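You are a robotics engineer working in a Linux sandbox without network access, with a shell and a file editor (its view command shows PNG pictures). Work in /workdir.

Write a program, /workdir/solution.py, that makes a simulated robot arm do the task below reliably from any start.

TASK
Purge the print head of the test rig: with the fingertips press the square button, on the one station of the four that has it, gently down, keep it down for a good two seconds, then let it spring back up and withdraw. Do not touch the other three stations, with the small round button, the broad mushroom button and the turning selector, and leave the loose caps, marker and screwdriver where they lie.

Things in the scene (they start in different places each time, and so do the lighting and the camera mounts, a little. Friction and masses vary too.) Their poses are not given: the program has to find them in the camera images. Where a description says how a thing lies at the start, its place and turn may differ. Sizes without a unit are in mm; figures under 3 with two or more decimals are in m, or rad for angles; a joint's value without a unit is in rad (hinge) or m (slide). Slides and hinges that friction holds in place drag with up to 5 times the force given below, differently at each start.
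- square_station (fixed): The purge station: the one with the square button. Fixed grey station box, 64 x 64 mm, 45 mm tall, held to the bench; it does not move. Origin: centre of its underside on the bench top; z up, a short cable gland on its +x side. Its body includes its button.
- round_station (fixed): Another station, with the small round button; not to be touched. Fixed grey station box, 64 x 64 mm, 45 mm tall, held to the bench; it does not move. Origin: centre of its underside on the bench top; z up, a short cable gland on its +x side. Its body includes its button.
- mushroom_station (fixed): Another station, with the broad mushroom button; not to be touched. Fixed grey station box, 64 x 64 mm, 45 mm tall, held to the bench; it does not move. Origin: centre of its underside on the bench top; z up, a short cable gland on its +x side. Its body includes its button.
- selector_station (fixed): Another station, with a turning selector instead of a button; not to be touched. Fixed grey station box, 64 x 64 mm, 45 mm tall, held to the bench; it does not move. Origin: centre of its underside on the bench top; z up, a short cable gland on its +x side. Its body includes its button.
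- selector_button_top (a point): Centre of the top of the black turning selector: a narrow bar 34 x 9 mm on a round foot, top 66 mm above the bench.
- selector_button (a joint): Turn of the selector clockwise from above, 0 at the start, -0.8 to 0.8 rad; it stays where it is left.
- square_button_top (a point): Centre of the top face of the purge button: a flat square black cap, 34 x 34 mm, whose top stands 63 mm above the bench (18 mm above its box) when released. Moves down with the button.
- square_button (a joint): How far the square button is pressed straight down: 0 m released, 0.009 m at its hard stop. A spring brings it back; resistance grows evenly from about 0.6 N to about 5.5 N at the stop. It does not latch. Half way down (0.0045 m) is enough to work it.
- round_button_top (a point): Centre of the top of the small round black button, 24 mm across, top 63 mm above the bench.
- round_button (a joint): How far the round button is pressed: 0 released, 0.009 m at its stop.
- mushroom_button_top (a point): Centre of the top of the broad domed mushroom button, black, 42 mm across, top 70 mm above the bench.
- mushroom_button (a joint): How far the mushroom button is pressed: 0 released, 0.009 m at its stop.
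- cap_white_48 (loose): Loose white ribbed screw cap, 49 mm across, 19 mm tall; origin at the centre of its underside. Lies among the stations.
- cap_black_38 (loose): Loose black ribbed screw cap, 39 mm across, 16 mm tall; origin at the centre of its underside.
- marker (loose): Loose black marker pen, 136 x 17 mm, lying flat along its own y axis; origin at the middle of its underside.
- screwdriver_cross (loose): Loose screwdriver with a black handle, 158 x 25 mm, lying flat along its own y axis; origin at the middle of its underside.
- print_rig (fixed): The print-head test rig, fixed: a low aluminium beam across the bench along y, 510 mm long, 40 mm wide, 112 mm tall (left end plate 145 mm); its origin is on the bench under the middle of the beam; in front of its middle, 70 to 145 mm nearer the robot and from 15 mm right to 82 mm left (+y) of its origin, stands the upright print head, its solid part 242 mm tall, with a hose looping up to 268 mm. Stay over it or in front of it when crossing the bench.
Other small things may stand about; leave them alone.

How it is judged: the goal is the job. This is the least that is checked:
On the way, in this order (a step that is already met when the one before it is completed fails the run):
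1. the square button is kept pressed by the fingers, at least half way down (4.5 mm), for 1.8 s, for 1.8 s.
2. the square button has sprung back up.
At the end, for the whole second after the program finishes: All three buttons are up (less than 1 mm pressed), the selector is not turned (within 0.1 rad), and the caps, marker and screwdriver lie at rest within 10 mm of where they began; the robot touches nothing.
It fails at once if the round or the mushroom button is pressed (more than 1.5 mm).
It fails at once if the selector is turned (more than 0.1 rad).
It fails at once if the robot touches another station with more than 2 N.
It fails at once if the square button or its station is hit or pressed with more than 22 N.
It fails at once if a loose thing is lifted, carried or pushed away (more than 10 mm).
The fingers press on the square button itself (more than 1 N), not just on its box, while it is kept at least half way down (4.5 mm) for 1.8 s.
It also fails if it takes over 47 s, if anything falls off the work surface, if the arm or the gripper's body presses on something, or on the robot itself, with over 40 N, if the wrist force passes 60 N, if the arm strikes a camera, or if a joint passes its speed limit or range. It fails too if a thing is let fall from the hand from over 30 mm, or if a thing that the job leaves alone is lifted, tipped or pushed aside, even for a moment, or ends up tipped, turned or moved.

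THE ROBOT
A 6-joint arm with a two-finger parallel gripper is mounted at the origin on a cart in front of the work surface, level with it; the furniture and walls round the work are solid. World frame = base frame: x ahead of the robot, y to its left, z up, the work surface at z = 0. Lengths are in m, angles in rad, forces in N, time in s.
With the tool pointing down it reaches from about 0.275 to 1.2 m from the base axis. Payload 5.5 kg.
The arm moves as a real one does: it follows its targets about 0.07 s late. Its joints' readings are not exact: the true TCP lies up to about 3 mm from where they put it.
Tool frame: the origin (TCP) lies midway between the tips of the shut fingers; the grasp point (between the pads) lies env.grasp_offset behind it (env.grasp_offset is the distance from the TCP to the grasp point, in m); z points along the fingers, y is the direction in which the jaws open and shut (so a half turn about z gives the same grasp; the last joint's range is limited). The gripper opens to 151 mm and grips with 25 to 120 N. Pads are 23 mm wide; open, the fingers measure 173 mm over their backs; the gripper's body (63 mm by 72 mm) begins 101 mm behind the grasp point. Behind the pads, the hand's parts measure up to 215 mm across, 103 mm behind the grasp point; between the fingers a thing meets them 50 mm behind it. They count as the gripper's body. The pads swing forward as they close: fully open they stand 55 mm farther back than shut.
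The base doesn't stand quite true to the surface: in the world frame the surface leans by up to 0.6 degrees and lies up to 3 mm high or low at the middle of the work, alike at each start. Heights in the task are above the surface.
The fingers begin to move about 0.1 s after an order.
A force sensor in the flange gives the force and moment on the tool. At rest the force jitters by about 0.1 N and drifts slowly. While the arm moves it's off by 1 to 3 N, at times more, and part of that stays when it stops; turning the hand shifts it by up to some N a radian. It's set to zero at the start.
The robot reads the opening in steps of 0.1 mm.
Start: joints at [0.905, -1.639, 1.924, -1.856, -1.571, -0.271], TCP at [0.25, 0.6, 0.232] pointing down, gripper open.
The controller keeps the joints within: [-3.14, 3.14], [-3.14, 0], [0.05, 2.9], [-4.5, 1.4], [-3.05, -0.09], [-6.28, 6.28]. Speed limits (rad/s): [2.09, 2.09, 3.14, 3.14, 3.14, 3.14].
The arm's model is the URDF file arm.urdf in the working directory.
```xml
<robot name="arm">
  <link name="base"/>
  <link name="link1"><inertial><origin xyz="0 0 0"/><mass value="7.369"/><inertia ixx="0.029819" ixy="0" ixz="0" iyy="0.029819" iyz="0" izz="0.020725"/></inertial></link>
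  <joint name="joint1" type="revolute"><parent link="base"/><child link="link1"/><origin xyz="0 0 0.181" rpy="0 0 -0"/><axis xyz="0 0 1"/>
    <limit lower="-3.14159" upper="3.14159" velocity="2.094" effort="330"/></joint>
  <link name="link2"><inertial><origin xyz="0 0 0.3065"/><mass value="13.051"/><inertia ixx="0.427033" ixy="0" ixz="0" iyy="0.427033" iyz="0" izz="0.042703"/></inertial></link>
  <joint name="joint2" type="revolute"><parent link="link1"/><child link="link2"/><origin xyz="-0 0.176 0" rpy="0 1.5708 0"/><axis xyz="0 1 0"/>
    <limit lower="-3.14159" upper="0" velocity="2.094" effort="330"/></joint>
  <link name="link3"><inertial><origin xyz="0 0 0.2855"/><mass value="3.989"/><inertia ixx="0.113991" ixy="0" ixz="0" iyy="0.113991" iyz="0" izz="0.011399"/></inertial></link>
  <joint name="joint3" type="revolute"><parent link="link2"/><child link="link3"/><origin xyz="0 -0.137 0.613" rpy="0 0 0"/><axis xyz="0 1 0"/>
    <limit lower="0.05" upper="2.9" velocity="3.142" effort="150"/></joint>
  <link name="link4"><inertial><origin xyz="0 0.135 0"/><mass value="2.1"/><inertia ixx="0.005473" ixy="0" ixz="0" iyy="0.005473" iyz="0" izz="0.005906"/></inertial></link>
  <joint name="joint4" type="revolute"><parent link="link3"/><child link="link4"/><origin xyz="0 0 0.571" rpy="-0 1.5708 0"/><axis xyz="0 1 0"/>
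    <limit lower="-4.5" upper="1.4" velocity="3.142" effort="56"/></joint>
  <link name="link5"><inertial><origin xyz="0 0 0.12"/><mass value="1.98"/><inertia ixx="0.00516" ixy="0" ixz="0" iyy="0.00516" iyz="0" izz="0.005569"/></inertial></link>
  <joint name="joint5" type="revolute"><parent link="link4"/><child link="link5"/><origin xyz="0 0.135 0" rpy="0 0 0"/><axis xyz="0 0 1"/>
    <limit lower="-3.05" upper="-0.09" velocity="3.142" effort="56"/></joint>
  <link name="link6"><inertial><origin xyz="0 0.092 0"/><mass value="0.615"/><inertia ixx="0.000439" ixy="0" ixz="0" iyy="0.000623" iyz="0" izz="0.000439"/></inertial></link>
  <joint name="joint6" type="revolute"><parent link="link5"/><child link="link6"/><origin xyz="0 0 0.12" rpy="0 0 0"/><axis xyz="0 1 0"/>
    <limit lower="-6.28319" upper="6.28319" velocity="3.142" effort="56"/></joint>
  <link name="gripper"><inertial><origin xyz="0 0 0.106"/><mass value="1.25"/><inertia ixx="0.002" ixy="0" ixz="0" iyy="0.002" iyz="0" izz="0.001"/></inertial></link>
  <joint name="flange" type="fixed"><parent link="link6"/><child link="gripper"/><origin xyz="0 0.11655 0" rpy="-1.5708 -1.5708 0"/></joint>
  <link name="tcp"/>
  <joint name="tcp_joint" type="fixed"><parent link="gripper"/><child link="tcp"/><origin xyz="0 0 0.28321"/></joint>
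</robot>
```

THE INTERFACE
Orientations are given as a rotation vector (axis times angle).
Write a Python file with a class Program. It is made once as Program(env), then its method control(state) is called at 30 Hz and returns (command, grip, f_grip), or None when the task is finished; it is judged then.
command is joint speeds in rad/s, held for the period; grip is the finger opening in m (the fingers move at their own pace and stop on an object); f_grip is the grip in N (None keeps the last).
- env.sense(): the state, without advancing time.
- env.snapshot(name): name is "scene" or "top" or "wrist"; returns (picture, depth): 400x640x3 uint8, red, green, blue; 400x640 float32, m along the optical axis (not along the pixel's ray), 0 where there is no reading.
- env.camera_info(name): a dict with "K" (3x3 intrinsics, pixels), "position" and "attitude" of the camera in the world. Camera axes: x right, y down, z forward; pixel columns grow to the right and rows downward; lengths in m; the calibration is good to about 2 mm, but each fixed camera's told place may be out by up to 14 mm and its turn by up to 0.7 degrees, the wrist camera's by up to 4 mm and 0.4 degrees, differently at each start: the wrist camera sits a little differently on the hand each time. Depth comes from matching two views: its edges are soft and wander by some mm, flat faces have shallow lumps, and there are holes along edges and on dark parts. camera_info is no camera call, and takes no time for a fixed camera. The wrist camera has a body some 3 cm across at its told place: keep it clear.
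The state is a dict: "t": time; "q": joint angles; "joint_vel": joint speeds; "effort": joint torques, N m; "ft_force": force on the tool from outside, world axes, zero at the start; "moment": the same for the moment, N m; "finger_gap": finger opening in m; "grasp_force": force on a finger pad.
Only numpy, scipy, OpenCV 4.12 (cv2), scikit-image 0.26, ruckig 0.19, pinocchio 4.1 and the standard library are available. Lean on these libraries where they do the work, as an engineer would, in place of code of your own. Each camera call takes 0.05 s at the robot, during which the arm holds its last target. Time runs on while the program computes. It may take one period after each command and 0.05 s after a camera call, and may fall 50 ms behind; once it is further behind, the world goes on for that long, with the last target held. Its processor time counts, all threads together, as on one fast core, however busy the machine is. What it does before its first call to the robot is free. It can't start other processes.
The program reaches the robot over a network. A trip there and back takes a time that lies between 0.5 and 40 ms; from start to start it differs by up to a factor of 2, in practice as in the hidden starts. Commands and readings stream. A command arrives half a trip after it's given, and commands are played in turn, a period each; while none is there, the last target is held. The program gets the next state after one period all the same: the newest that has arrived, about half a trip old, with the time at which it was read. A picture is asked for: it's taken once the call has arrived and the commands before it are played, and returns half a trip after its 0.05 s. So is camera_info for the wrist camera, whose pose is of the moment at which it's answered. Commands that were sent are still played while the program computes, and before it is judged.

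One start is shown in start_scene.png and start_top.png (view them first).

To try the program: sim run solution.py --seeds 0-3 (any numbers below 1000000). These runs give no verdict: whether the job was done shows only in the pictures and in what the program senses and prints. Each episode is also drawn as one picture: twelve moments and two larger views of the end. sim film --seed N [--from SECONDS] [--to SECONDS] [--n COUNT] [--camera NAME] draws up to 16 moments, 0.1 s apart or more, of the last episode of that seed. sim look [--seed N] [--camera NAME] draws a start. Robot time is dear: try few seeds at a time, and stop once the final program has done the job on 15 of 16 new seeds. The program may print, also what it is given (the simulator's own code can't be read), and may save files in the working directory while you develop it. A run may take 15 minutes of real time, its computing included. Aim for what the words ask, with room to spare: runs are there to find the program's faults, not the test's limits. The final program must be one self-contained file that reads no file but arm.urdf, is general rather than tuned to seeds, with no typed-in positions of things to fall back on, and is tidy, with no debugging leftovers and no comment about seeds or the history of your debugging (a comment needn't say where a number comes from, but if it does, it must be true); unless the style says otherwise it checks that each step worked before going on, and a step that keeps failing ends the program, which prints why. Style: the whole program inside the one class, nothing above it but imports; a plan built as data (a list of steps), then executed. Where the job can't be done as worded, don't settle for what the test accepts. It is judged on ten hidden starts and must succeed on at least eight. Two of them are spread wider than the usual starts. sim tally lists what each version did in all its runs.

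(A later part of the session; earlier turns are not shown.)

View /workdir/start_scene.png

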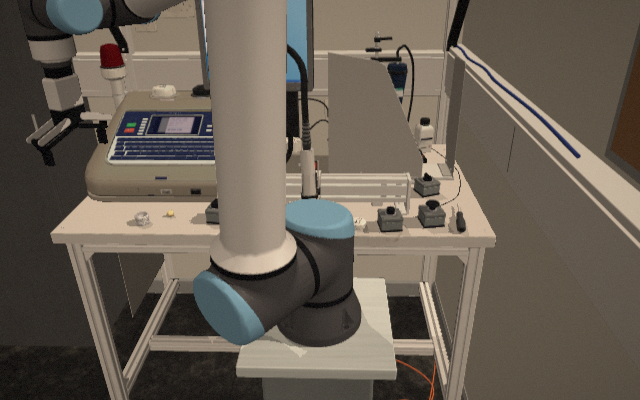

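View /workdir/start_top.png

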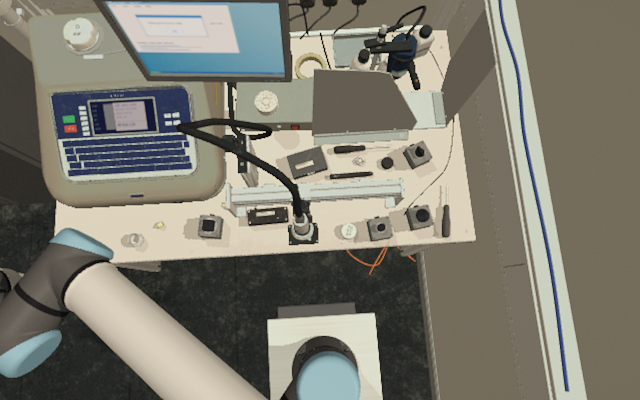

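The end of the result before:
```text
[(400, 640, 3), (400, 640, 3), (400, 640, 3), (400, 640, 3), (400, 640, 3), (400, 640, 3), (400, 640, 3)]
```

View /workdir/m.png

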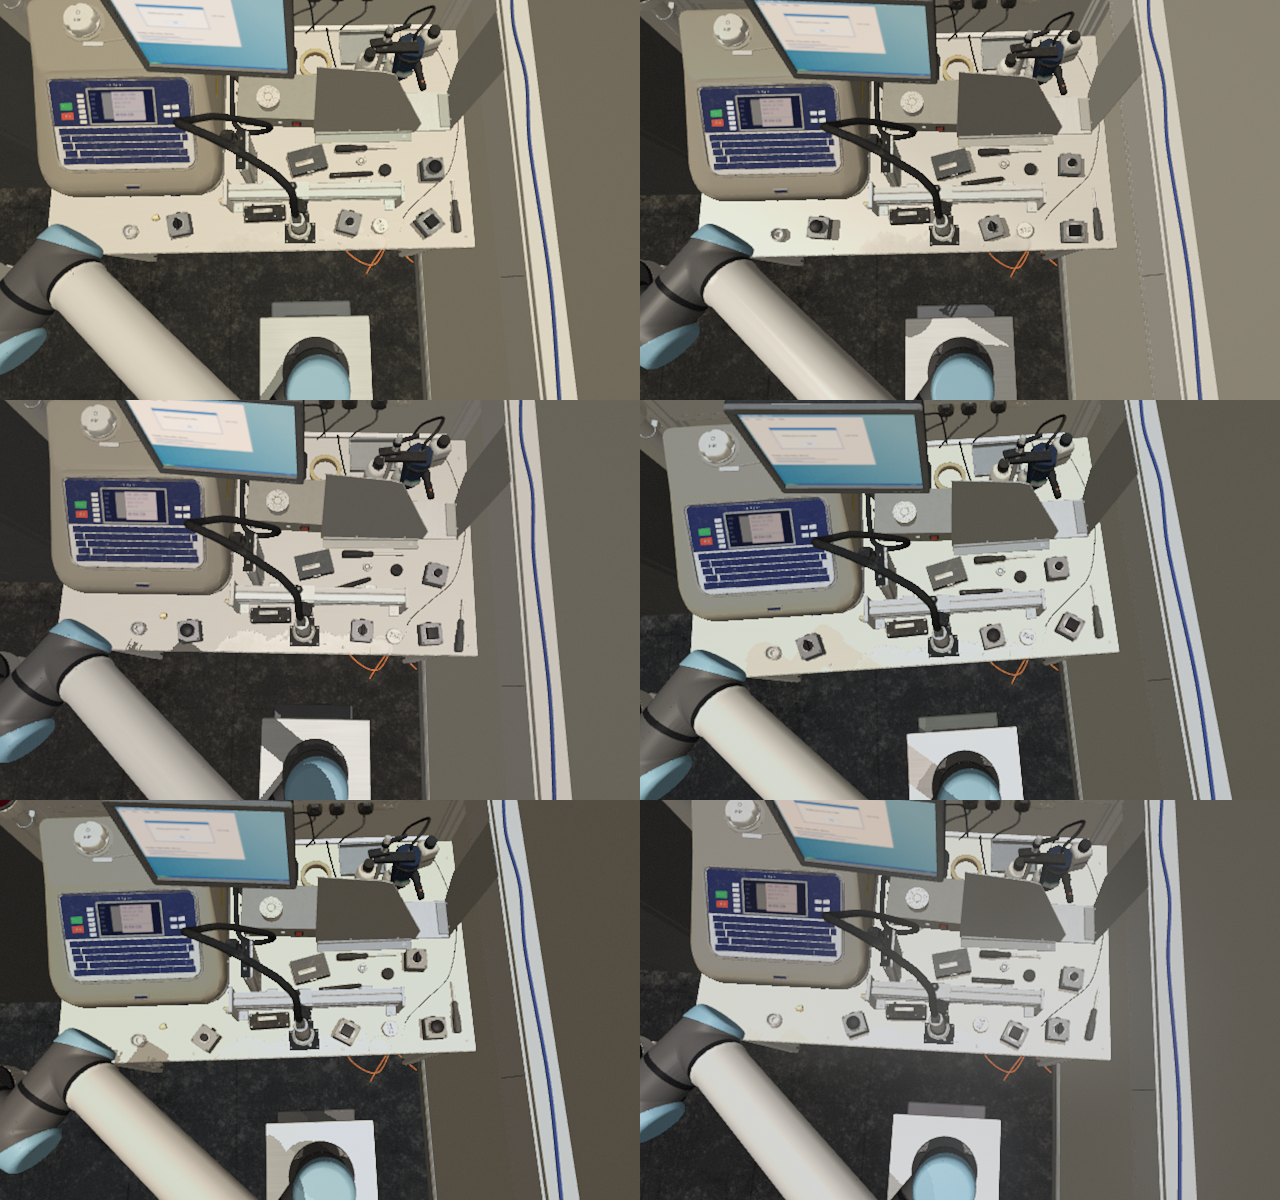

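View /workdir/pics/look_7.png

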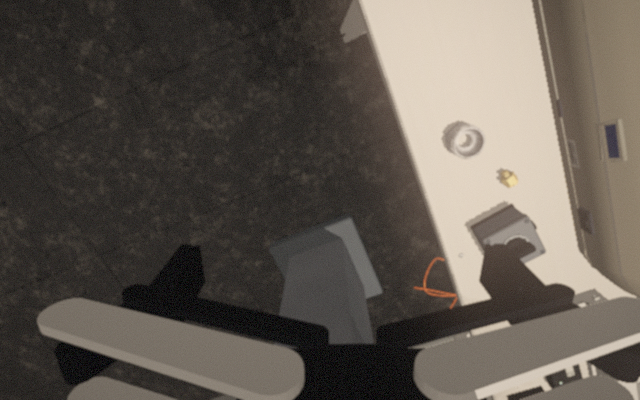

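```bash
cd /workdir; mkdir -p data; cat > probe.py <<'E'
import numpy as np, pickle, time
class Program:
    def __init__(s, env):
        s.env=env; s.n=0; s.d={}
    def control(s, st):
        s.n+=1
        if s.n==1:
            print(st, s.env.grasp_offset)
            for c in ('top','scene','wrist'):
                s.d[c]=(*s.env.snapshot(c), s.env.camera_info(c))
                print(c,s.d[c][2])
            s.d['st']=st
        if s.n==60:
            s.d['shut']=(*s.env.snapshot('wrist'), s.env.camera_info('wrist'))
            print(st)
            pickle.dump(s.d,open(f'/workdir/data/p{time.time_ns()}.pkl','wb'))
            return None
        if s.n%6==0: print(st['t'],st['finger_gap'])
        return np.zeros(6),0.0,40
E
sim run probe.py --seeds 0-2; ls data
```

```text
seed 0: ran (3.47 s)
  peaks (forces smoothed over 0.04 s; joint_speed as a share of its limit): {'wrist_N': 0.25, 'joint_speed': 0.0}
  printed:
    {'t': 0.0, 'q': array([ 0.90499853, -1.63870052,  1.92420278, -1.85629964, -1.57079912,
           -0.27100373]), 'joint_vel': array([ 1.29143812e-03, -7.28498121e-04, -2.60787930e-03, -1.20504685e-03,
           -1.92764842e-03, -4.54892869e-05]), 'effort': array([-8.61971500e-02, -4.02338610e+01, -4.72529601e+01, -4.58710847e+00,
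            6.46729341e-03,  1.56780763e-02]), 'ft_force': array([0., 0., 0.]), 'moment': array([-4.15993141e-05, -5.85315640e-04,  3.54063518e-04]), 'grasp_force': 0.0, 'finger_gap': 0.15079199999999998} 0.018
    top {'K': array([[448.61617445,   0.        , 307.11739064],
           [  0.        , 448.61617445, 197.03434041],
           [  0.        ,   0.        ,   1.        ]]), 'position': array([0.24776103, 0.04935823, 1.357727  ]), 'attitude': array([-2.10311284,  2.1224578 , -0.23317768])}
    scene {'K': array([[493.90718277,   0.        , 319.55980994],
           [  0.        , 493.90718277, 190.88171212],
           [  0.        ,   0.        ,   1.        ]]), 'position': array([-0.85929189, -0.07291393,  0.74445739]), 'attitude': array([-1.54956033,  1.51474147, -0.90414207])}
    wrist {'K': array([[356.78545318,   0.        , 323.75080906],
           [  0.        , 356.78545318, 200.74671211],
           [  0.        ,   0.        ,   1.        ]]), 'position': array([0.27583102, 0.69675019, 0.45464825]), 'attitude': array([ 2.72107661, -0.54464289, -0.10141093])}
    0.3167 0.144612
    0.5167 0.115772
    0.7167 0.07786799999999999
    0.9167 0.045835
    1.1167 0.013802
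    1.3167 0.0
    1.5167 0.0
    1.7167 0.0
    1.9167 -0.0
    {'t': 2.1167, 'q': array([ 0.90499523, -1.63870034,  1.92419982, -1.85630024, -1.57080128,
           -0.27099974]), 'joint_vel': array([-0.00187427,  0.00144047, -0.00086204, -0.00017431, -0.00055908,
            0.00088888]), 'effort': array([-1.14396844e-01, -4.03318829e+01, -4.72485438e+01, -4.56876197e+00,
           -3.64123276e-03, -1.28508064e-02]), 'ft_force': array([ 0.00698536, -0.0041217 ,  0.04919663]), 'moment': array([ 0.01144806, -0.00445052,  0.00559846]), 'grasp_force': 0.0, 'finger_gap': 0.0}
seed 1: ran (3.47 s)
  peaks (forces smoothed over 0.04 s; joint_speed as a share of its limit): {'wrist_N': 0.25, 'joint_speed': 0.0}
  printed:
    {'t': 0.0, 'q': array([ 0.90500032, -1.63869888,  1.92420028, -1.85630143, -1.57079861,
           -0.27099898]), 'joint_vel': array([-0.00038355,  0.00045225, -0.00225063, -0.00029777,  0.00273332,
            0.00206796]), 'effort': array([-7.76650028e-02, -4.02854548e+01, -4.72334867e+01, -4.58126541e+00,
            4.99452166e-02,  3.65795034e-02]), 'ft_force': array([0., 0., 0.]), 'moment': array([0.00678414, 0.0045225 , 0.00255634]), 'grasp_force': 0.0, 'finger_gap': 0.15079199999999998} 0.018
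    top {'K': array([[448.61617445,   0.        , 307.11739064],
           [  0.        , 448.61617445, 197.03434041],
           [  0.        ,   0.        ,   1.        ]]), 'position': array([0.23762139, 0.0416211 , 1.34695897]), 'attitude': array([-2.10556747,  2.1444595 , -0.20713839])}
    scene {'K': array([[493.90718277,   0.        , 319.55980994],
           [  0.        , 493.90718277, 190.88171212],
           [  0.        ,   0.        ,   1.        ]]), 'position': array([-0.83967005, -0.05222352,  0.73929818]), 'attitude': array([-1.57627406,  1.47867001, -0.91806264])}
    wrist {'K': array([[356.78545318,   0.        , 323.75080906],
           [  0.        , 356.78545318, 200.74671211],
           [  0.        ,   0.        ,   1.        ]]), 'position': array([0.27582898, 0.69675179, 0.45465181]), 'attitude': array([ 2.72107661, -0.54464289, -0.10141093])}
    0.3167 0.144612
    0.5167 0.115772
    0.7167 0.07786799999999999
    0.9167 0.045835
    1.1167 0.013802
    1.3167 0.0
    1.5167 0.0
    1.7167 0.0
    1.9167 -0.0
    {'t': 2.1167, 'q': array([ 0.90499997, -1.63869855,  1.92420169, -1.85630195, -1.57079956,
           -0.27100196]), 'joint_vel': array([ 0.00089286,  0.0017951 ,  0.00123221, -0.00010503, -0.00104111,
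           -0.00071262]), 'effort': array([-1.35801603e-01, -4.03109263e+01, -4.72651991e+01, -4.53145055e+00,
           -1.32576072e-02, -1.19320953e-02]), 'ft_force': array([ 0.01052955,  0.14052975, -0.00665647]), 'moment': array([-5.55736591e-04, -2.25673603e-05,  4.88431069e-03]), 'grasp_force': 0.0, 'finger_gap': 0.0}
seed 2: ran (3.47 s)
  peaks (forces smoothed over 0.04 s; joint_speed as a share of its limit): {'wrist_N': 0.25, 'joint_speed': 0.0}
  printed:
    {'t': 0.0, 'q': array([ 0.90500274, -1.63869881,  1.92420143, -1.85629981, -1.57080056,
           -0.27099754]), 'joint_vel': array([-0.0006856 , -0.00106003,  0.00135804,  0.00067696,  0.00155967,
           -0.00182653]), 'effort': array([-8.60558061e-02, -4.03201368e+01, -4.72544976e+01, -4.58789283e+00,
            1.00374142e-02, -2.84017043e-02]), 'ft_force': array([0., 0., 0.]), 'moment': array([-0.00010414,  0.00098559,  0.00074323]), 'grasp_force': 0.0, 'finger_gap': 0.15079199999999998} 0.018
    top {'K': array([[448.61617445,   0.        , 307.11739064],
           [  0.        , 448.61617445, 197.03434041],
           [  0.        ,   0.        ,   1.        ]]), 'position': array([0.23098233, 0.03050341, 1.3848484 ]), 'attitude': array([-2.08172729,  2.13710477, -0.22211287])}
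    scene {'K': array([[493.90718277,   0.        , 319.55980994],
           [  0.        , 493.90718277, 190.88171212],
           [  0.        ,   0.        ,   1.        ]]), 'position': array([-0.86651913, -0.06676407,  0.7450945 ]), 'attitude': array([-1.58081957,  1.48609252, -0.91938514])}
    wrist {'K': array([[356.78545318,   0.        , 323.75080906],
           [  0.        , 356.78545318, 200.74671211],
           [  0.        ,   0.        ,   1.        ]]), 'position': array([0.27582607, 0.69674748, 0.4546575 ]), 'attitude': array([ 2.72107661, -0.54464289, -0.10141093])}
    0.3167 0.144612
    0.5167 0.115772
    0.7167 0.07786799999999999
    0.9167 0.045835
    1.1167 0.013802
    1.3167 0.0
    1.5167 0.0
    1.7167 0.0
    1.9167 -0.0
    {'t': 2.1167, 'q': array([ 0.90499956, -1.63870046,  1.92419847, -1.85630023, -1.57080005,
           -0.27099798]), 'joint_vel': array([ 0.00085282,  0.00022115, -0.00017757,  0.00163752,  0.00058865,
            0.00110555]), 'effort': array([-1.32051007e-01, -4.03596205e+01, -4.71877876e+01, -4.50697530e+00,
            1.72514267e-02,  2.97312135e-02]), 'ft_force': array([ 0.02236507,  0.03687011, -0.04310599]), 'moment': array([ 0.00233114,  0.00970612, -0.008069  ]), 'grasp_force': 0.0, 'finger_gap': 0.0}
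seed 0 drawn, picture: /workdir/pics/film_3_0.png
seed 1 drawn, picture: /workdir/pics/film_3_1.png
seed 2 drawn, picture: /workdir/pics/film_3_2.png
3 run
p1799215443987106726.pkl
p1799215444263724368.pkl
p1799215445720243131.pkl
```

```bash
cd /workdir; cat > an.py <<'E'
import numpy as np,cv2,pickle,glob
from scipy.spatial.transform import Rotation as R
def cloud(s):
    im,d,ci=s;K=ci['K'];v,u=np.mgrid[:400,:640]
    P=np.stack([(u-K[0,2])/K[0,0]*d,(v-K[1,2])/K[1,1]*d,d],-1)
    return P@R.from_rotvec(ci['attitude']).as_matrix().T+ci['position']
E
python3 -c "
from an import *
import pinocchio as pin
fs=sorted(glob.glob('data/p*.pkl'));rows=[]
for f in fs:
  D=pickle.load(open(f,'rb'));P=cloud(D['top']);d=D['top'][1]
  h=cv2.applyColorMap(np.clip((P[...,2]+.02)/.12*255,0,255).astype('u1'),cv2.COLORMAP_TURBO);h[d==0]=0
  rows.append(np.hstack([cv2.resize(a[120:270,120:490],None,fx=2.5,fy=2.5,interpolation=0) for a in (D['top'][0][...,::-1],h)]))
cv2.imwrite('m.png',np.vstack(rows))
D=pickle.load(open(fs[0],'rb'))
H=np.full((400,400),-.1)
for c in ('top','scene'):
  P=cloud(D[c])[D[c][1]>0]; i=((1.3-P[:,0])/.004).astype(int);j=((.9-P[:,1])/.004).astype(int);k=(i>=0)&(i<400)&(j>=0)&(j<400)
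  np.maximum.at(H,(i[k],j[k]),P[k,2])
h=cv2.resize(cv2.applyColorMap(np.clip((H+.1)/.9*255,0,255).astype('u1'),cv2.COLORMAP_TURBO),None,fx=2.5,fy=2.5,interpolation=0)
for x in np.arange(-.2,1.3,.1): cv2.putText(h,'%.1f'%x,(0,int((1.3-x)/.0016)),0,.4,(255,255,255))
for y in np.arange(-.6,.9,.1): cv2.putText(h,'|%.1f'%y,(int((.9-y)/.0016),990),0,.4,(255,255,255))
cv2.imwrite('h.png',h)
s=D['shut'];dd=cv2.applyColorMap(np.clip(s[1]/.6*255,0,255).astype('u1'),cv2.COLORMAP_TURBO)
cv2.imwrite('w.png',np.hstack([s[0][...,::-1],dd]))
m=pin.buildModelFromUrdf('arm.urdf');da=m.createData();pin.framesForwardKinematics(m,da,D['st']['q']);T=da.oMf[m.getFrameId('tcp')];print(T)
ci=s[2];print(T.inverse()*pin.SE3(R.from_rotvec(ci['attitude']).as_matrix(),ci['position']))
"
```

View /workdir/m.png

View /workdir/h.png

View /workdir/w.png

View /workdir/pics/film_3_0.png

```text
  R =
    0.384617     0.923076  2.71942e-06
    0.923076    -0.384617 -9.12629e-06
-7.37833e-06  6.02035e-06           -1
  p = 0.250015 0.600009 0.232008

  R =
-0.000162624    -0.931657    -0.363339
           1  -0.00041676  0.000621054
-0.000730035    -0.363339     0.931657
  p = 0.0992229  -0.01338  -0.22265
```

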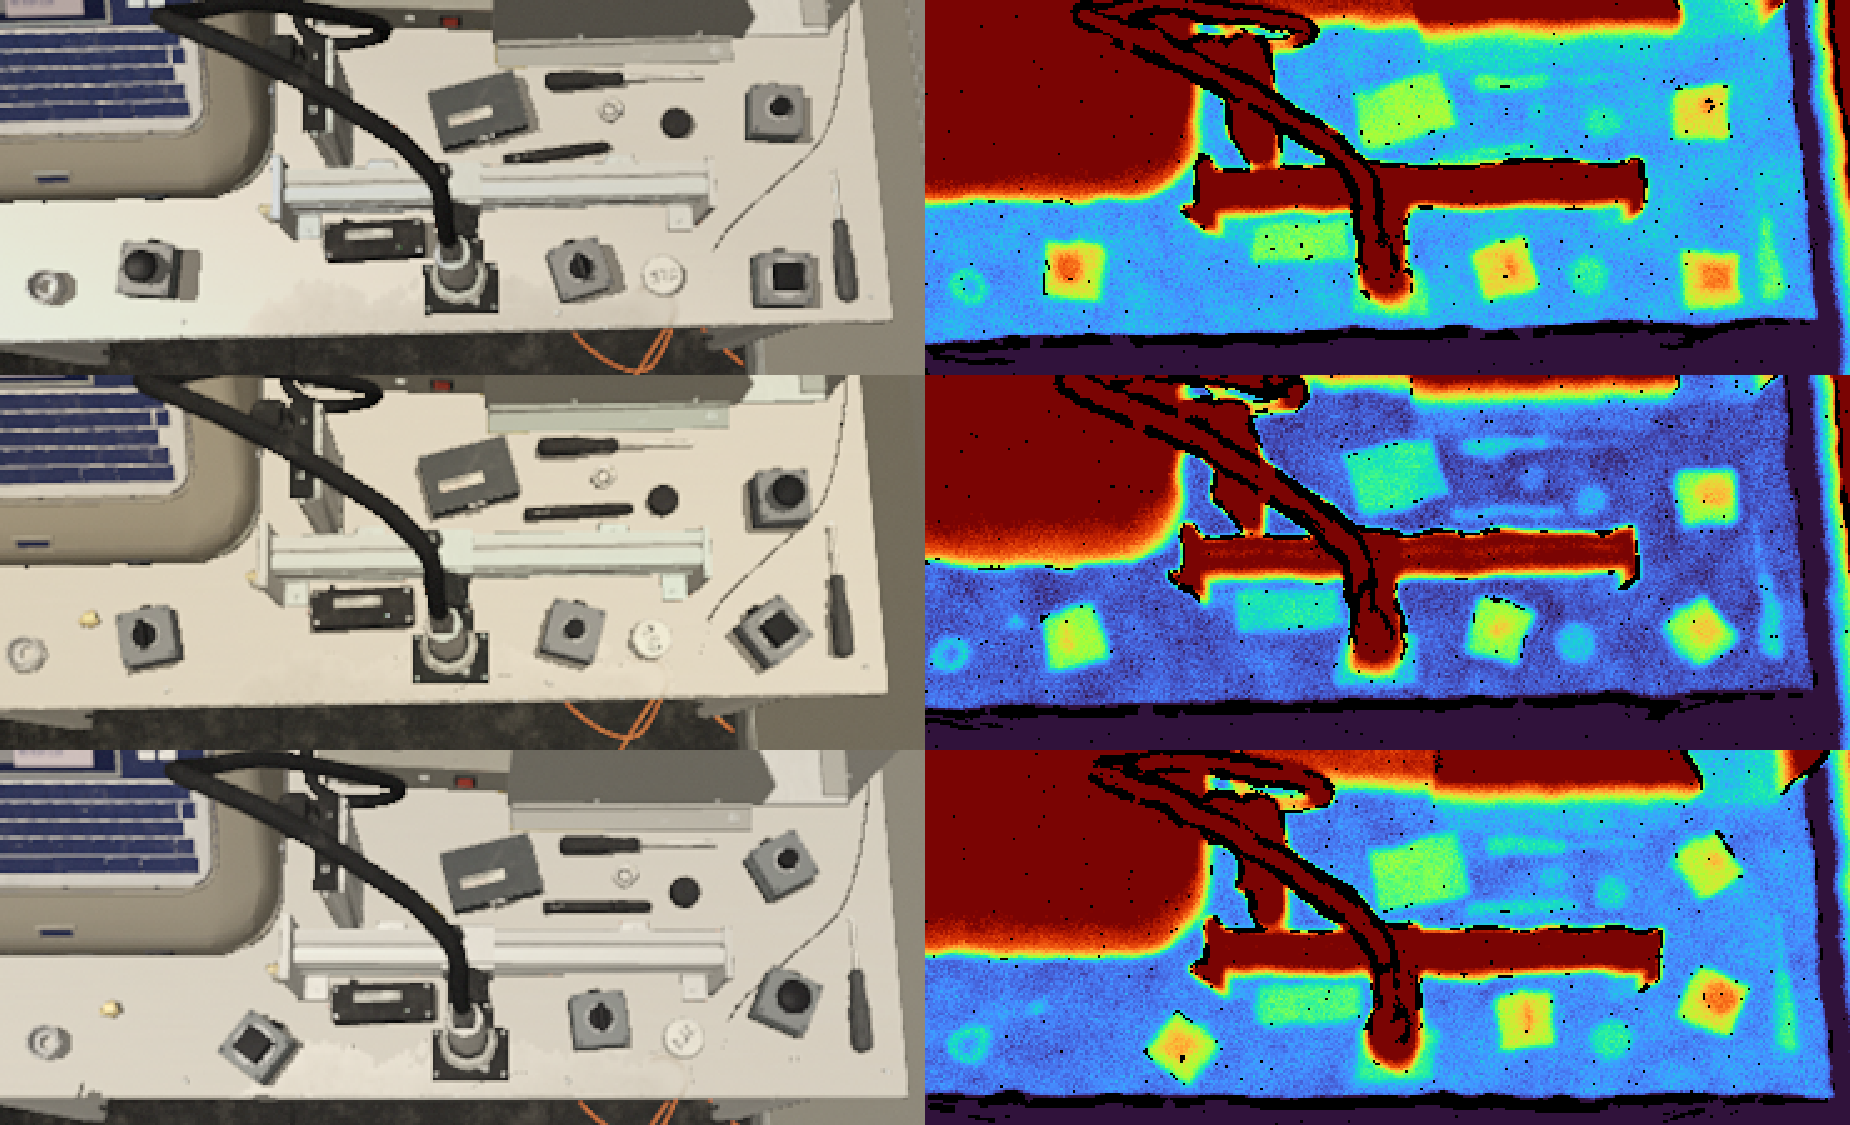

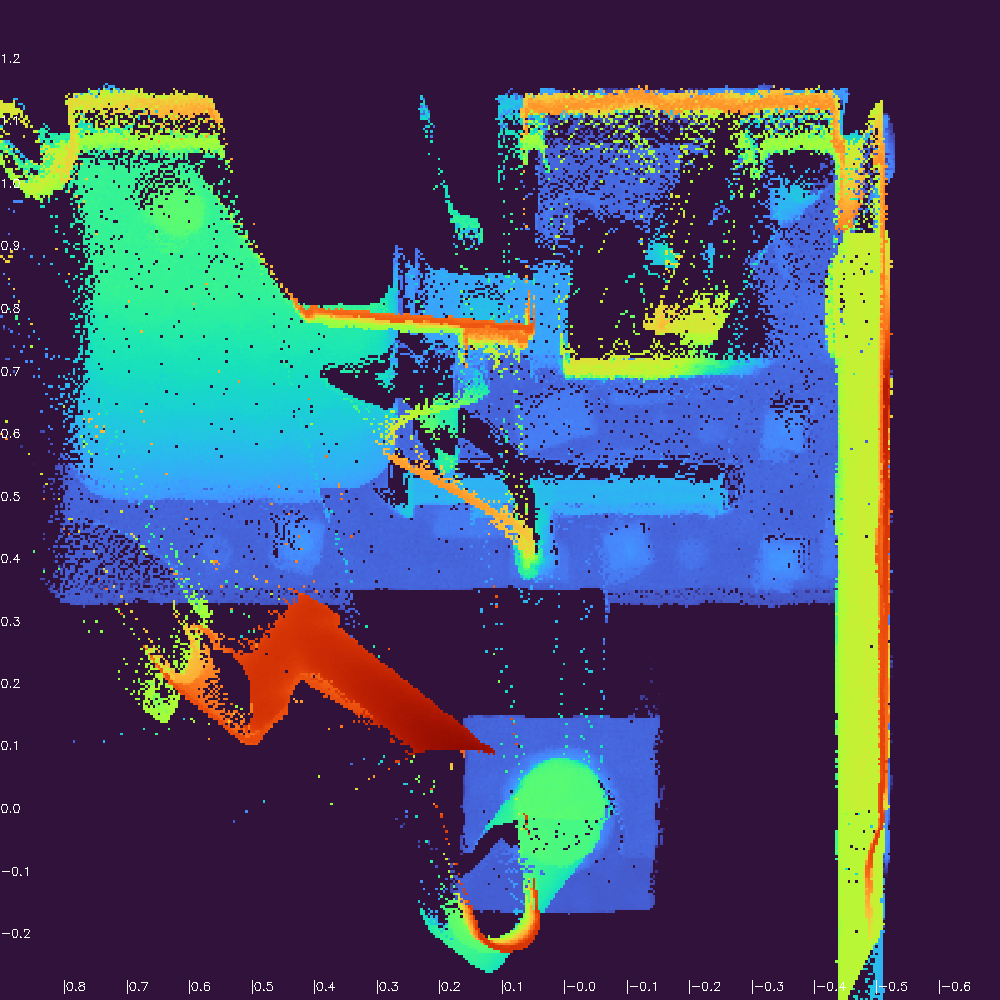

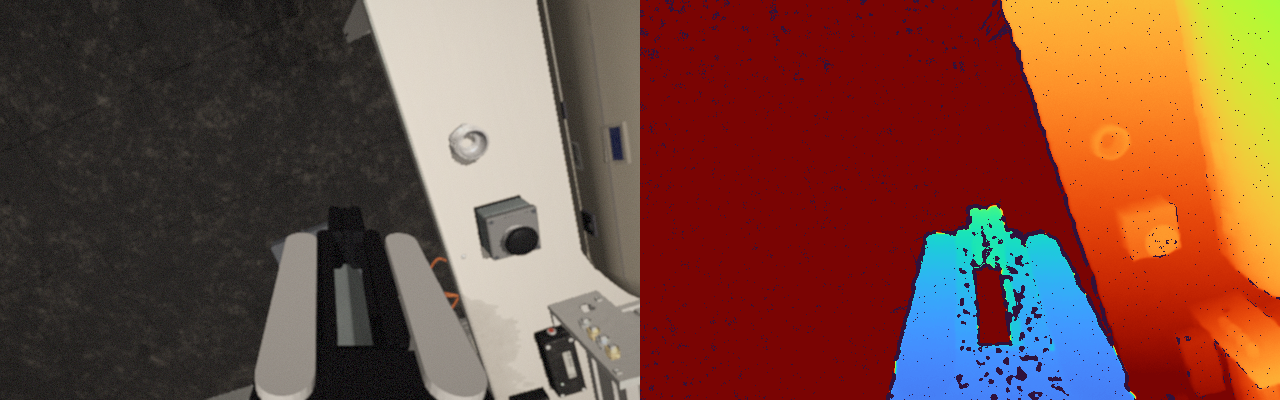

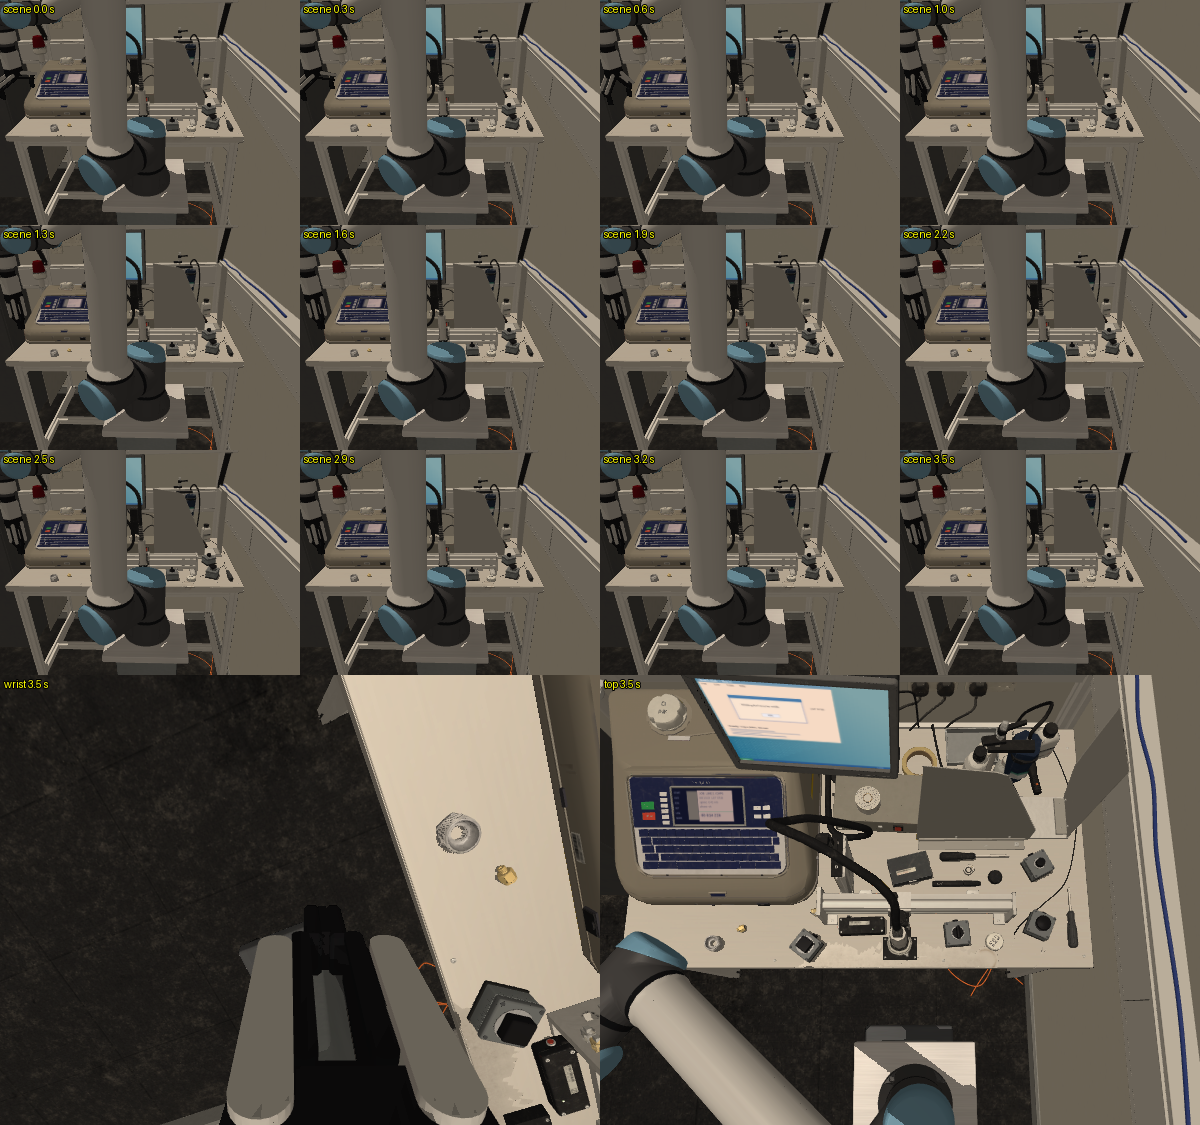

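```bash
cd /workdir; for s in $(seq 7 30); do sim look --seed $s --camera top; done | awk '{print $2}' > l.txt; python3 -c "
from an import *
I=[cv2.resize(cv2.imread(f.strip())[120:280,130:510],None,fx=1.3,fy=1.3,interpolation=cv2.INTER_CUBIC) for f in open('l.txt')]
for k,i in enumerate(I): cv2.putText(i,str(k+7),(5,20),0,.7,(0,0,255),2)
cv2.imwrite('m.png',np.vstack([np.hstack(I[i:i+4]) for i in range(0,24,4)]))
fs=sorted(glob.glob('data/p*.pkl'))
D=pickle.load(open(fs[0],'rb'))
out=[]
for sel,ax,lo in ((lambda P:(P[:,0]>.3)&(P[:,0]<.68),1,-.6),(lambda P:(P[:,1]>-.05)&(P[:,1]<.3),0,0)):
  im=np.full((500,750,3),255,'u1')
  for c,col in (('top',(0,0,255)),('scene',(255,0,0))):
    P=cloud(D[c])[D[c][1]>0];P=P[sel(P)]
    i=((.9-P[:,2])/.002).astype(int);j=((P[:,ax]-lo)/.002).astype(int);k=(i>=0)&(i<500)&(j>=0)&(j<750);im[i[k],j[k]]=col
  for z in np.arange(0,.9,.1): cv2.putText(im,'_%.1f'%z,(0,int((.9-z)/.002)),0,.4,(0,0,0))
  for z in np.arange(lo,lo+1.5,.1): cv2.putText(im,'|%.1f'%z,(int((z-lo)/.002),495),0,.4,(0,0,0))
  out.append(im)
cv2.imwrite('h.png',np.hstack(out))
s=D['shut'];P=cloud(s)[(s[1]>0)&(s[1]<.3)]
Rm=np.array([[0.384617,0.923076,0],[0.923076,-0.384617,0],[0,0,-1]]);Q=(P-[.25,.6,.232])@Rm
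for z in np.arange(-.16,.01,.01):
  k=(Q[:,2]>z)&(Q[:,2]<z+.01)
  if k.sum()>5:print(round(z,2),k.sum(),np.percentile(Q[k,0],[2,98]).round(3),np.percentile(Q[k,1],[1,99]).round(3))
"
```

View /workdir/m.png

View /workdir/h.png

```text
-0.16 2356 [0.013 0.018] [-0.032  0.031]
-0.15 6102 [0.013 0.019] [-0.032  0.031]
-0.14 3904 [0.011 0.018] [-0.033  0.032]
-0.13 2971 [0.003 0.018] [-0.033  0.032]
-0.12 2393 [-0.001  0.018] [-0.032  0.033]
-0.11 1917 [-0.013  0.018] [-0.033  0.038]
-0.1 1688 [-0.014  0.018] [-0.033  0.036]
-0.09 1283 [-0.013  0.018] [-0.032  0.033]
-0.08 1098 [-0.013  0.018] [-0.032  0.035]
-0.07 885 [-0.014  0.018] [-0.031  0.034]
-0.06 508 [-0.034  0.016] [-0.032  0.045]
-0.05 747 [-0.016  0.011] [-0.03   0.028]
-0.04 513 [-0.021  0.009] [-0.027  0.043]
-0.03 239 [-0.024  0.01 ] [-0.018  0.019]
-0.02 192 [-0.032  0.01 ] [-0.015  0.02 ]
-0.01 104 [-0.099  0.009] [-0.032  0.022]
0.0 32 [-0.115  0.007] [-0.052  0.021]
```

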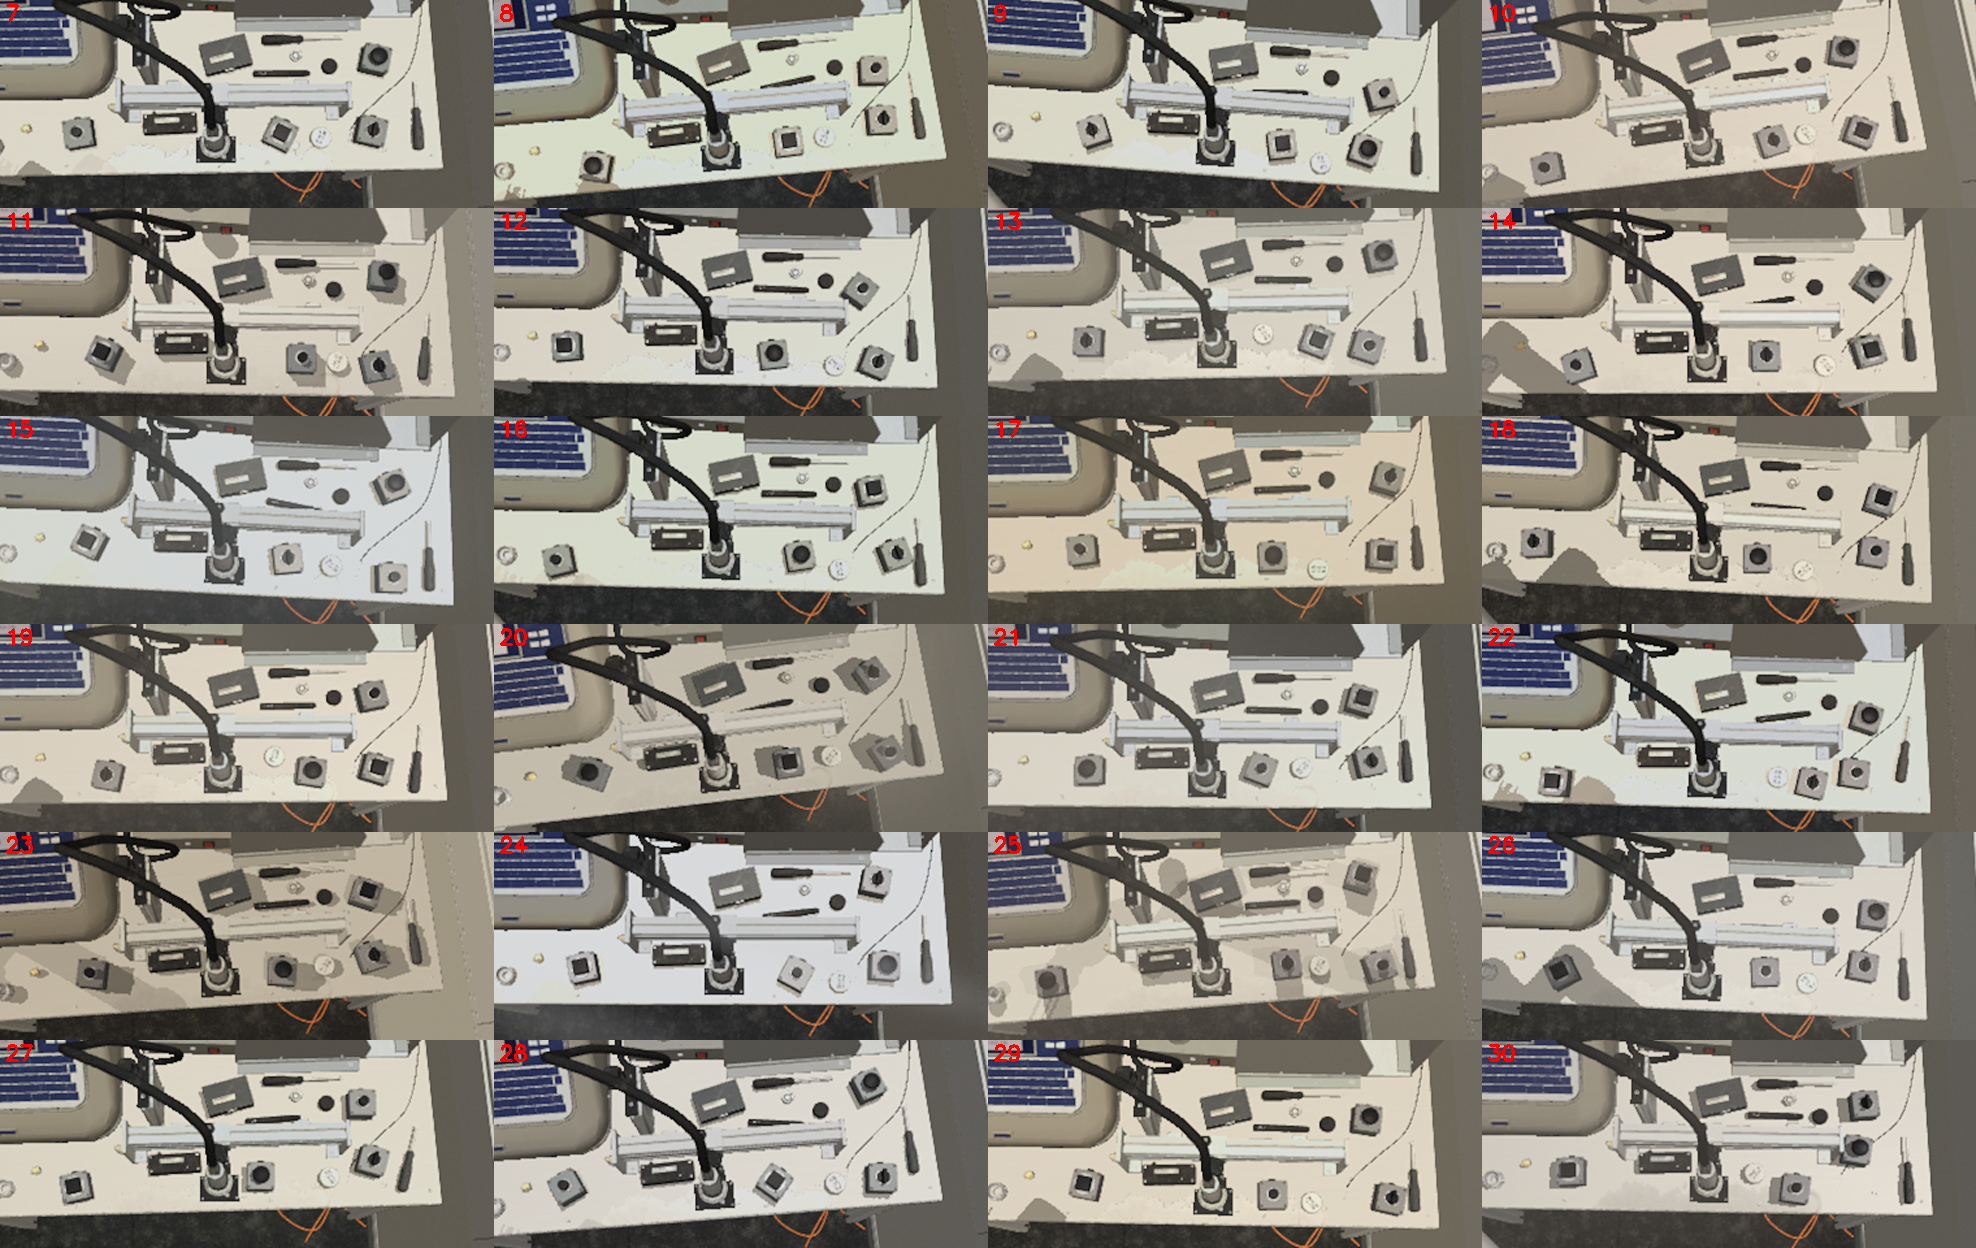

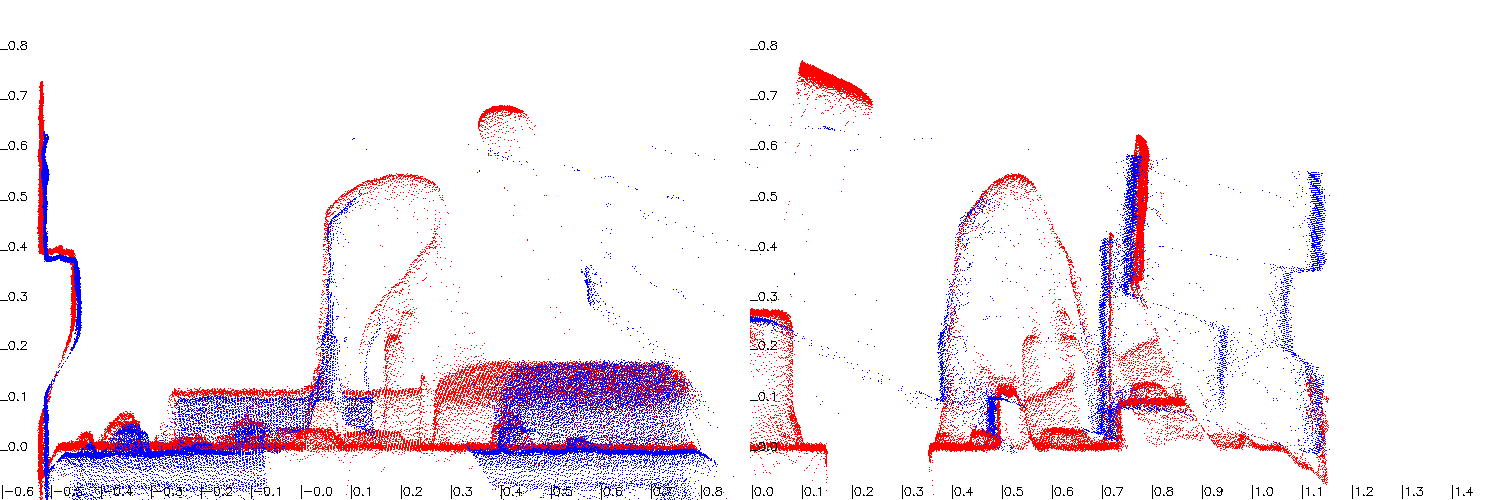

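```bash
cd /workdir; cat > core.py <<'E'
import cv2
import numpy as np
import pinocchio as pin
from ruckig import InputParameter, Ruckig, Synchronization, Trajectory
from scipy import ndimage
from scipy.optimize import least_squares
from scipy.spatial import cKDTree
from scipy.spatial.transform import Rotation
from skimage.feature import peak_local_max


class Core:
    class StepFailed(Exception):
        pass
    DT = 1 / 30
    UP = np.array([0.0, 0.0, 1.0])
    BOX_HEIGHT = 0.045
    BUTTON_HEIGHT = 0.063
    LOOK_HEIGHT = 0.11
    TRAVEL_HEIGHT = 0.30
    LANE_RADIUS = 0.29
    GOOD_CLEARANCE = 0.045
    MIN_CLEARANCE = 0.012
    CAPSULES = [
        ("link2", (0, 0, 0), (0, 0, 0.613), 0.075),
        ("link3", (0, 0, 0), (0, 0, 0.571), 0.055),
        ("link4", (0, -0.02, 0), (0, 0.135, 0), 0.052),
        ("link5", (0, 0, -0.02), (0, 0, 0.12), 0.05),
        ("link6", (0, -0.02, 0), (0, 0.11, 0), 0.05),
        ("tcp", (0, 0, -0.28), (0, 0, -0.15), 0.05),
        ("tcp", (0, 0.018, -0.12), (0, 0.016, -0.055), 0.022),
        ("tcp", (0, -0.018, -0.12), (0, -0.016, -0.055), 0.022),
        ("tcp", (0, 0, -0.04), (0, 0, -0.01), 0.017),
        ("tcp", (0.05, -0.013, -0.225), (0.10, -0.013, -0.225), 0.03),
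    ]

    def __init__(self, env):
        self.env = env
        self.model = pin.buildModelFromUrdf("arm.urdf")
        self.data = self.model.createData()
        self.tcp = self.model.getFrameId("tcp")
        self.spheres = []
        radii = []
        for frame, a, b, radius in self.CAPSULES:
            count = int(np.ceil(np.linalg.norm(np.subtract(b, a)) / (0.7 * radius))) + 1
            self.spheres.append((self.model.getFrameId(frame), np.linspace(a, b, count)))
            radii += [radius] * count
        self.radii = np.array(radii)
        self.state = None
        self.q = None
        self.runner = self.execute()

    def control(self, state):
        self.state = state
        if self.q is None:
            self.q = np.array(state["q"], float)
        q_next = next(self.runner, None)
        if q_next is None:
            return None
        speed = (q_next - self.q) / self.DT
        self.q = q_next
        return speed, 0.0, 40.0

    def survey(self):
        view = self.capture("top", 3)
        points = view["points"][view["valid"]]
        reach = np.hypot(points[:, 0], points[:, 1])
        near = points[(reach > 0.3) & (reach < 0.9) & (points[:, 0] > 0) & (abs(points[:, 2]) < 0.04)]
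        self.bench = self.fit_plane(near[::10])
        self.obstacles = self.map_obstacles(points)
        self.stations = self.find_stations(view)
        return view

    def capture(self, name, frames):
        shots = [self.env.snapshot(name) for _ in range(frames)]
        return self.build_view(shots, self.env.camera_info(name))

    def build_view(self, shots, info):
        depths = np.array([depth for _, depth in shots])
        readings = (depths > 0).sum(0)
        depth = depths.sum(0) / np.maximum(readings, 1)
        turn = Rotation.from_rotvec(info["attitude"]).as_matrix()
        rows, cols = np.indices(depth.shape)
        rays = np.dstack([cols, rows, np.ones_like(cols)]) @ (turn @ np.linalg.inv(info["K"])).T
        return {"grey": np.mean([picture.mean(2) for picture, _ in shots], 0).astype(np.float32),
                "points": info["position"] + rays * depth[..., None], "valid": readings > 0,
                "position": np.array(info["position"]), "projection": info["K"] @ turn.T}

    @staticmethod
    def fit_plane(points):
        design = np.c_[points[:, :2], np.ones(len(points))]
        start = [0.0, 0.0, np.median(points[:, 2])]
        return least_squares(lambda p: design @ p - points[:, 2], start, loss="cauchy", f_scale=0.002).x

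    @staticmethod
    def plane_z(plane, points):
        return points[..., :2] @ plane[:2] + plane[2]

    def plan_view(self, view, plane, level, centre, half, pitch):
        steps = np.arange(-round(half / pitch), round(half / pitch) + 1) * pitch
        xy = np.dstack(np.meshgrid(centre[0] + steps, centre[1] + steps, indexing="ij"))
        grid = np.dstack([xy, self.plane_z(plane, xy) + level])
        pixels = (grid - view["position"]) @ view["projection"].T
        pixels = (pixels[..., :2] / pixels[..., 2:]).astype(np.float32)
        height = view["points"][..., 2] - self.plane_z(plane, view["points"])
        nearest = ndimage.distance_transform_edt(~view["valid"], return_distances=False, return_indices=True)
        height = height[tuple(nearest)].astype(np.float32)
        return grid, *(cv2.remap(image, pixels, None, cv2.INTER_LINEAR) for image in (view["grey"], height))

    def map_obstacles(self, points):
        points = points - np.outer(self.plane_z(self.bench, points), self.UP)
        reach = np.hypot(points[:, 0], points[:, 1])
        points = points[(points[:, 2] > 0.085) & (reach > 0.27) & (reach < 1.1)]
        own, _ = cKDTree(self.body(self.q)).query(points, distance_upper_bound=0.2)
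        points = points[own > 0.14]
        _, first = np.unique(np.round(points / 0.008).astype(int) @ [1, 1000, 1000000], return_index=True)
        points = points[first]
        spacing, _ = cKDTree(points).query(points, k=[6])
        return cKDTree(points[spacing[:, 0] < 0.02])

    def find_stations(self, view):
        pitch = 0.002
        grid, grey, height = self.plan_view(view, self.bench, 0.055, (0.6, 0.0), 0.7, pitch)
        box_high = cv2.medianBlur(((height > 0.033) & (height < 0.085)).astype(np.uint8), 5)
        room = cv2.GaussianBlur(cv2.distanceTransform(box_high, cv2.DIST_L2, 5), (0, 0), 2) * pitch
        out = []
        for i, j in peak_local_max(room, min_distance=20, threshold_abs=0.018):
            out.append((grid[i, j], room[i, j], height[i-4:i+5, j-4:j+5].mean()))
        self.dbg = grey, height, room
        return out

    def pose(self, q):
        pin.framesForwardKinematics(self.model, self.data, q)
        return self.data.oMf[self.tcp].copy()

    def solve(self, position, turn, seed):
        q = seed.copy()
        for _ in range(40):
            pose = self.pose(q)
            error = np.r_[position - pose.translation, pin.log3(turn @ pose.rotation.T)]
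            if np.linalg.norm(error) < 1e-6:
                inside = (q > self.model.lowerPositionLimit + 0.1) & (q < self.model.upperPositionLimit - 0.1)
                return q if inside.all() else None
            jacobian = pin.computeFrameJacobian(self.model, self.data, q, self.tcp, pin.LOCAL_WORLD_ALIGNED)
            step = np.linalg.solve(jacobian.T @ jacobian + 1e-6 * np.eye(6), jacobian.T @ error)
            q += step / max(1.0, abs(step).max() / 0.5)
        return None

    def body(self, q):
        pin.framesForwardKinematics(self.model, self.data, q)
        frames = self.data.oMf
        return np.vstack([local @ frames[i].rotation.T + frames[i].translation for i, local in self.spheres])

    def clearance(self, postures):
        centres = np.array([self.body(q) for q in postures])
        distance, _ = self.obstacles.query(centres, distance_upper_bound=0.13)
        return min((distance - self.radii).min(), self.GOOD_CLEARANCE)

    @staticmethod
    def tool_turn(heading, lean=(0.0, 0.0)):
        down = Rotation.from_euler("xz", [np.pi, heading])
        return (Rotation.from_rotvec([-lean[1], lean[0], 0.0]) * down).as_matrix()

    def lane(self, point):
        bearing = np.arctan2(point[1], point[0])
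        q = self.lane_ahead.copy()
        q[0] += bearing
        return q

    def route_clearance(self, route):
        legs = zip([self.q] + route, route)
        return self.clearance([q for a, b in legs for q in np.linspace(a, b, int(abs(b - a).max() / 0.05) + 2)])

    def plan_visit(self, button):
        if not hasattr(self, "lane_ahead"):
            seed = self.q.copy(); seed[0] = -0.6; seed[5] += 2.5
            self.lane_ahead = self.solve(np.array([self.LANE_RADIUS, 0, self.TRAVEL_HEIGHT]), self.tool_turn(np.pi), seed)
        gate = self.lane(button)
        bearing = np.arctan2(button[1], button[0])
        leans = [np.zeros(2)] + [size * np.array([np.cos(a), np.sin(a)])
                                 for size in (0.12, 0.24) for a in np.arange(8) * np.pi / 4]
        here = self.pose(self.q)
        raised = self.solve(np.r_[here.translation[:2], self.TRAVEL_HEIGHT], here.rotation, self.q)
        options = []
        for lean in leans:
            seed = gate
            for swing in np.radians([0, 30, -30, 60, -60, 90, -90, 120, -120]):
                turn = self.tool_turn(bearing + np.pi + swing, lean)
                column = [self.solve(np.r_[button[:2], z], turn, seed)
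                          for z in (self.TRAVEL_HEIGHT, button[2] + self.LOOK_HEIGHT, button[2] + 0.05, button[2] - 0.01)]
                if any(q is None for q in column):
                    continue
                cost = 0.06 * np.linalg.norm(lean) + 0.002 * abs(swing)
                options.append((self.clearance(column) - cost, cost, column, lean, swing))
        options.sort(key=lambda option: -option[0])
        best = None
        for merit, cost, column, lean, swing in options[:20]:
            if best and merit <= best[0]:
                break
            for via in ([], [self.lane(here.translation), gate]):
                route = [raised] + via + column[:2]
                score = min(merit, self.route_clearance(route[1:]) - cost) - 0.001 * len(via)
                if best is None or score > best[0]:
                    best = score, score + cost, route, lean, swing
        return best

    def move(self, goal):
        request = InputParameter(6)
        request.current_position = self.q.tolist()
        request.target_position = goal.tolist()
        request.max_velocity = [1.1, 1.1, 1.4, 1.6, 1.6, 2.2]
        request.max_acceleration = [2.5, 2.5, 3.0, 4.0, 4.0, 6.0]
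        request.max_jerk = [15.0] * 5 + [30.0]
        request.synchronization = Synchronization.Phase
        path = Trajectory(6)
        Ruckig(6).calculate(request, path)
        for t in np.arange(self.DT, path.duration + self.DT, self.DT):
            yield np.array(path.at_time(min(t, path.duration))[0])

    def wait(self, seconds):
        for _ in range(round(seconds / self.DT)):
            yield self.q
E
cat > t1.py <<'E'
from an import *
from core import Core
import time
np.set_printoptions(precision=3,suppress=True)
for f in sorted(glob.glob('data/p*.pkl')):
    D=pickle.load(open(f,'rb'))
    class E:
        def snapshot(s,n): return D[n][:2]
        def camera_info(s,n): return D[n][2]
    c=Core(E());c.q=D['st']['q'];t=time.time();c.survey();print('survey',time.time()-t,c.bench,c.obstacles.n)
    for s in c.stations:
        t=time.time();p=s[0].copy();p[2]=.063;b=c.plan_visit(p)
        print(s, b and (round(b[1],3),len(b[2]),b[3],b[4]),round(time.time()-t,2))
    print(c.lane_ahead,c.clearance([c.lane([np.cos(a),np.sin(a)]) for a in np.linspace(-1,1,40)]))
E
python3 t1.py
```

```text
Traceback (most recent call last):
  File "/workdir/t1.py", line 10, in <module>
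    c=Core(E());c.q=D['st']['q'];t=time.time();c.survey();print('survey',time.time()-t,c.bench,c.obstacles.n)
  File "/workdir/core.py", line 51, in __init__
    self.runner = self.execute()
                  ^^^^^^^^^^^^
AttributeError: 'Core' object has no attribute 'execute'
```

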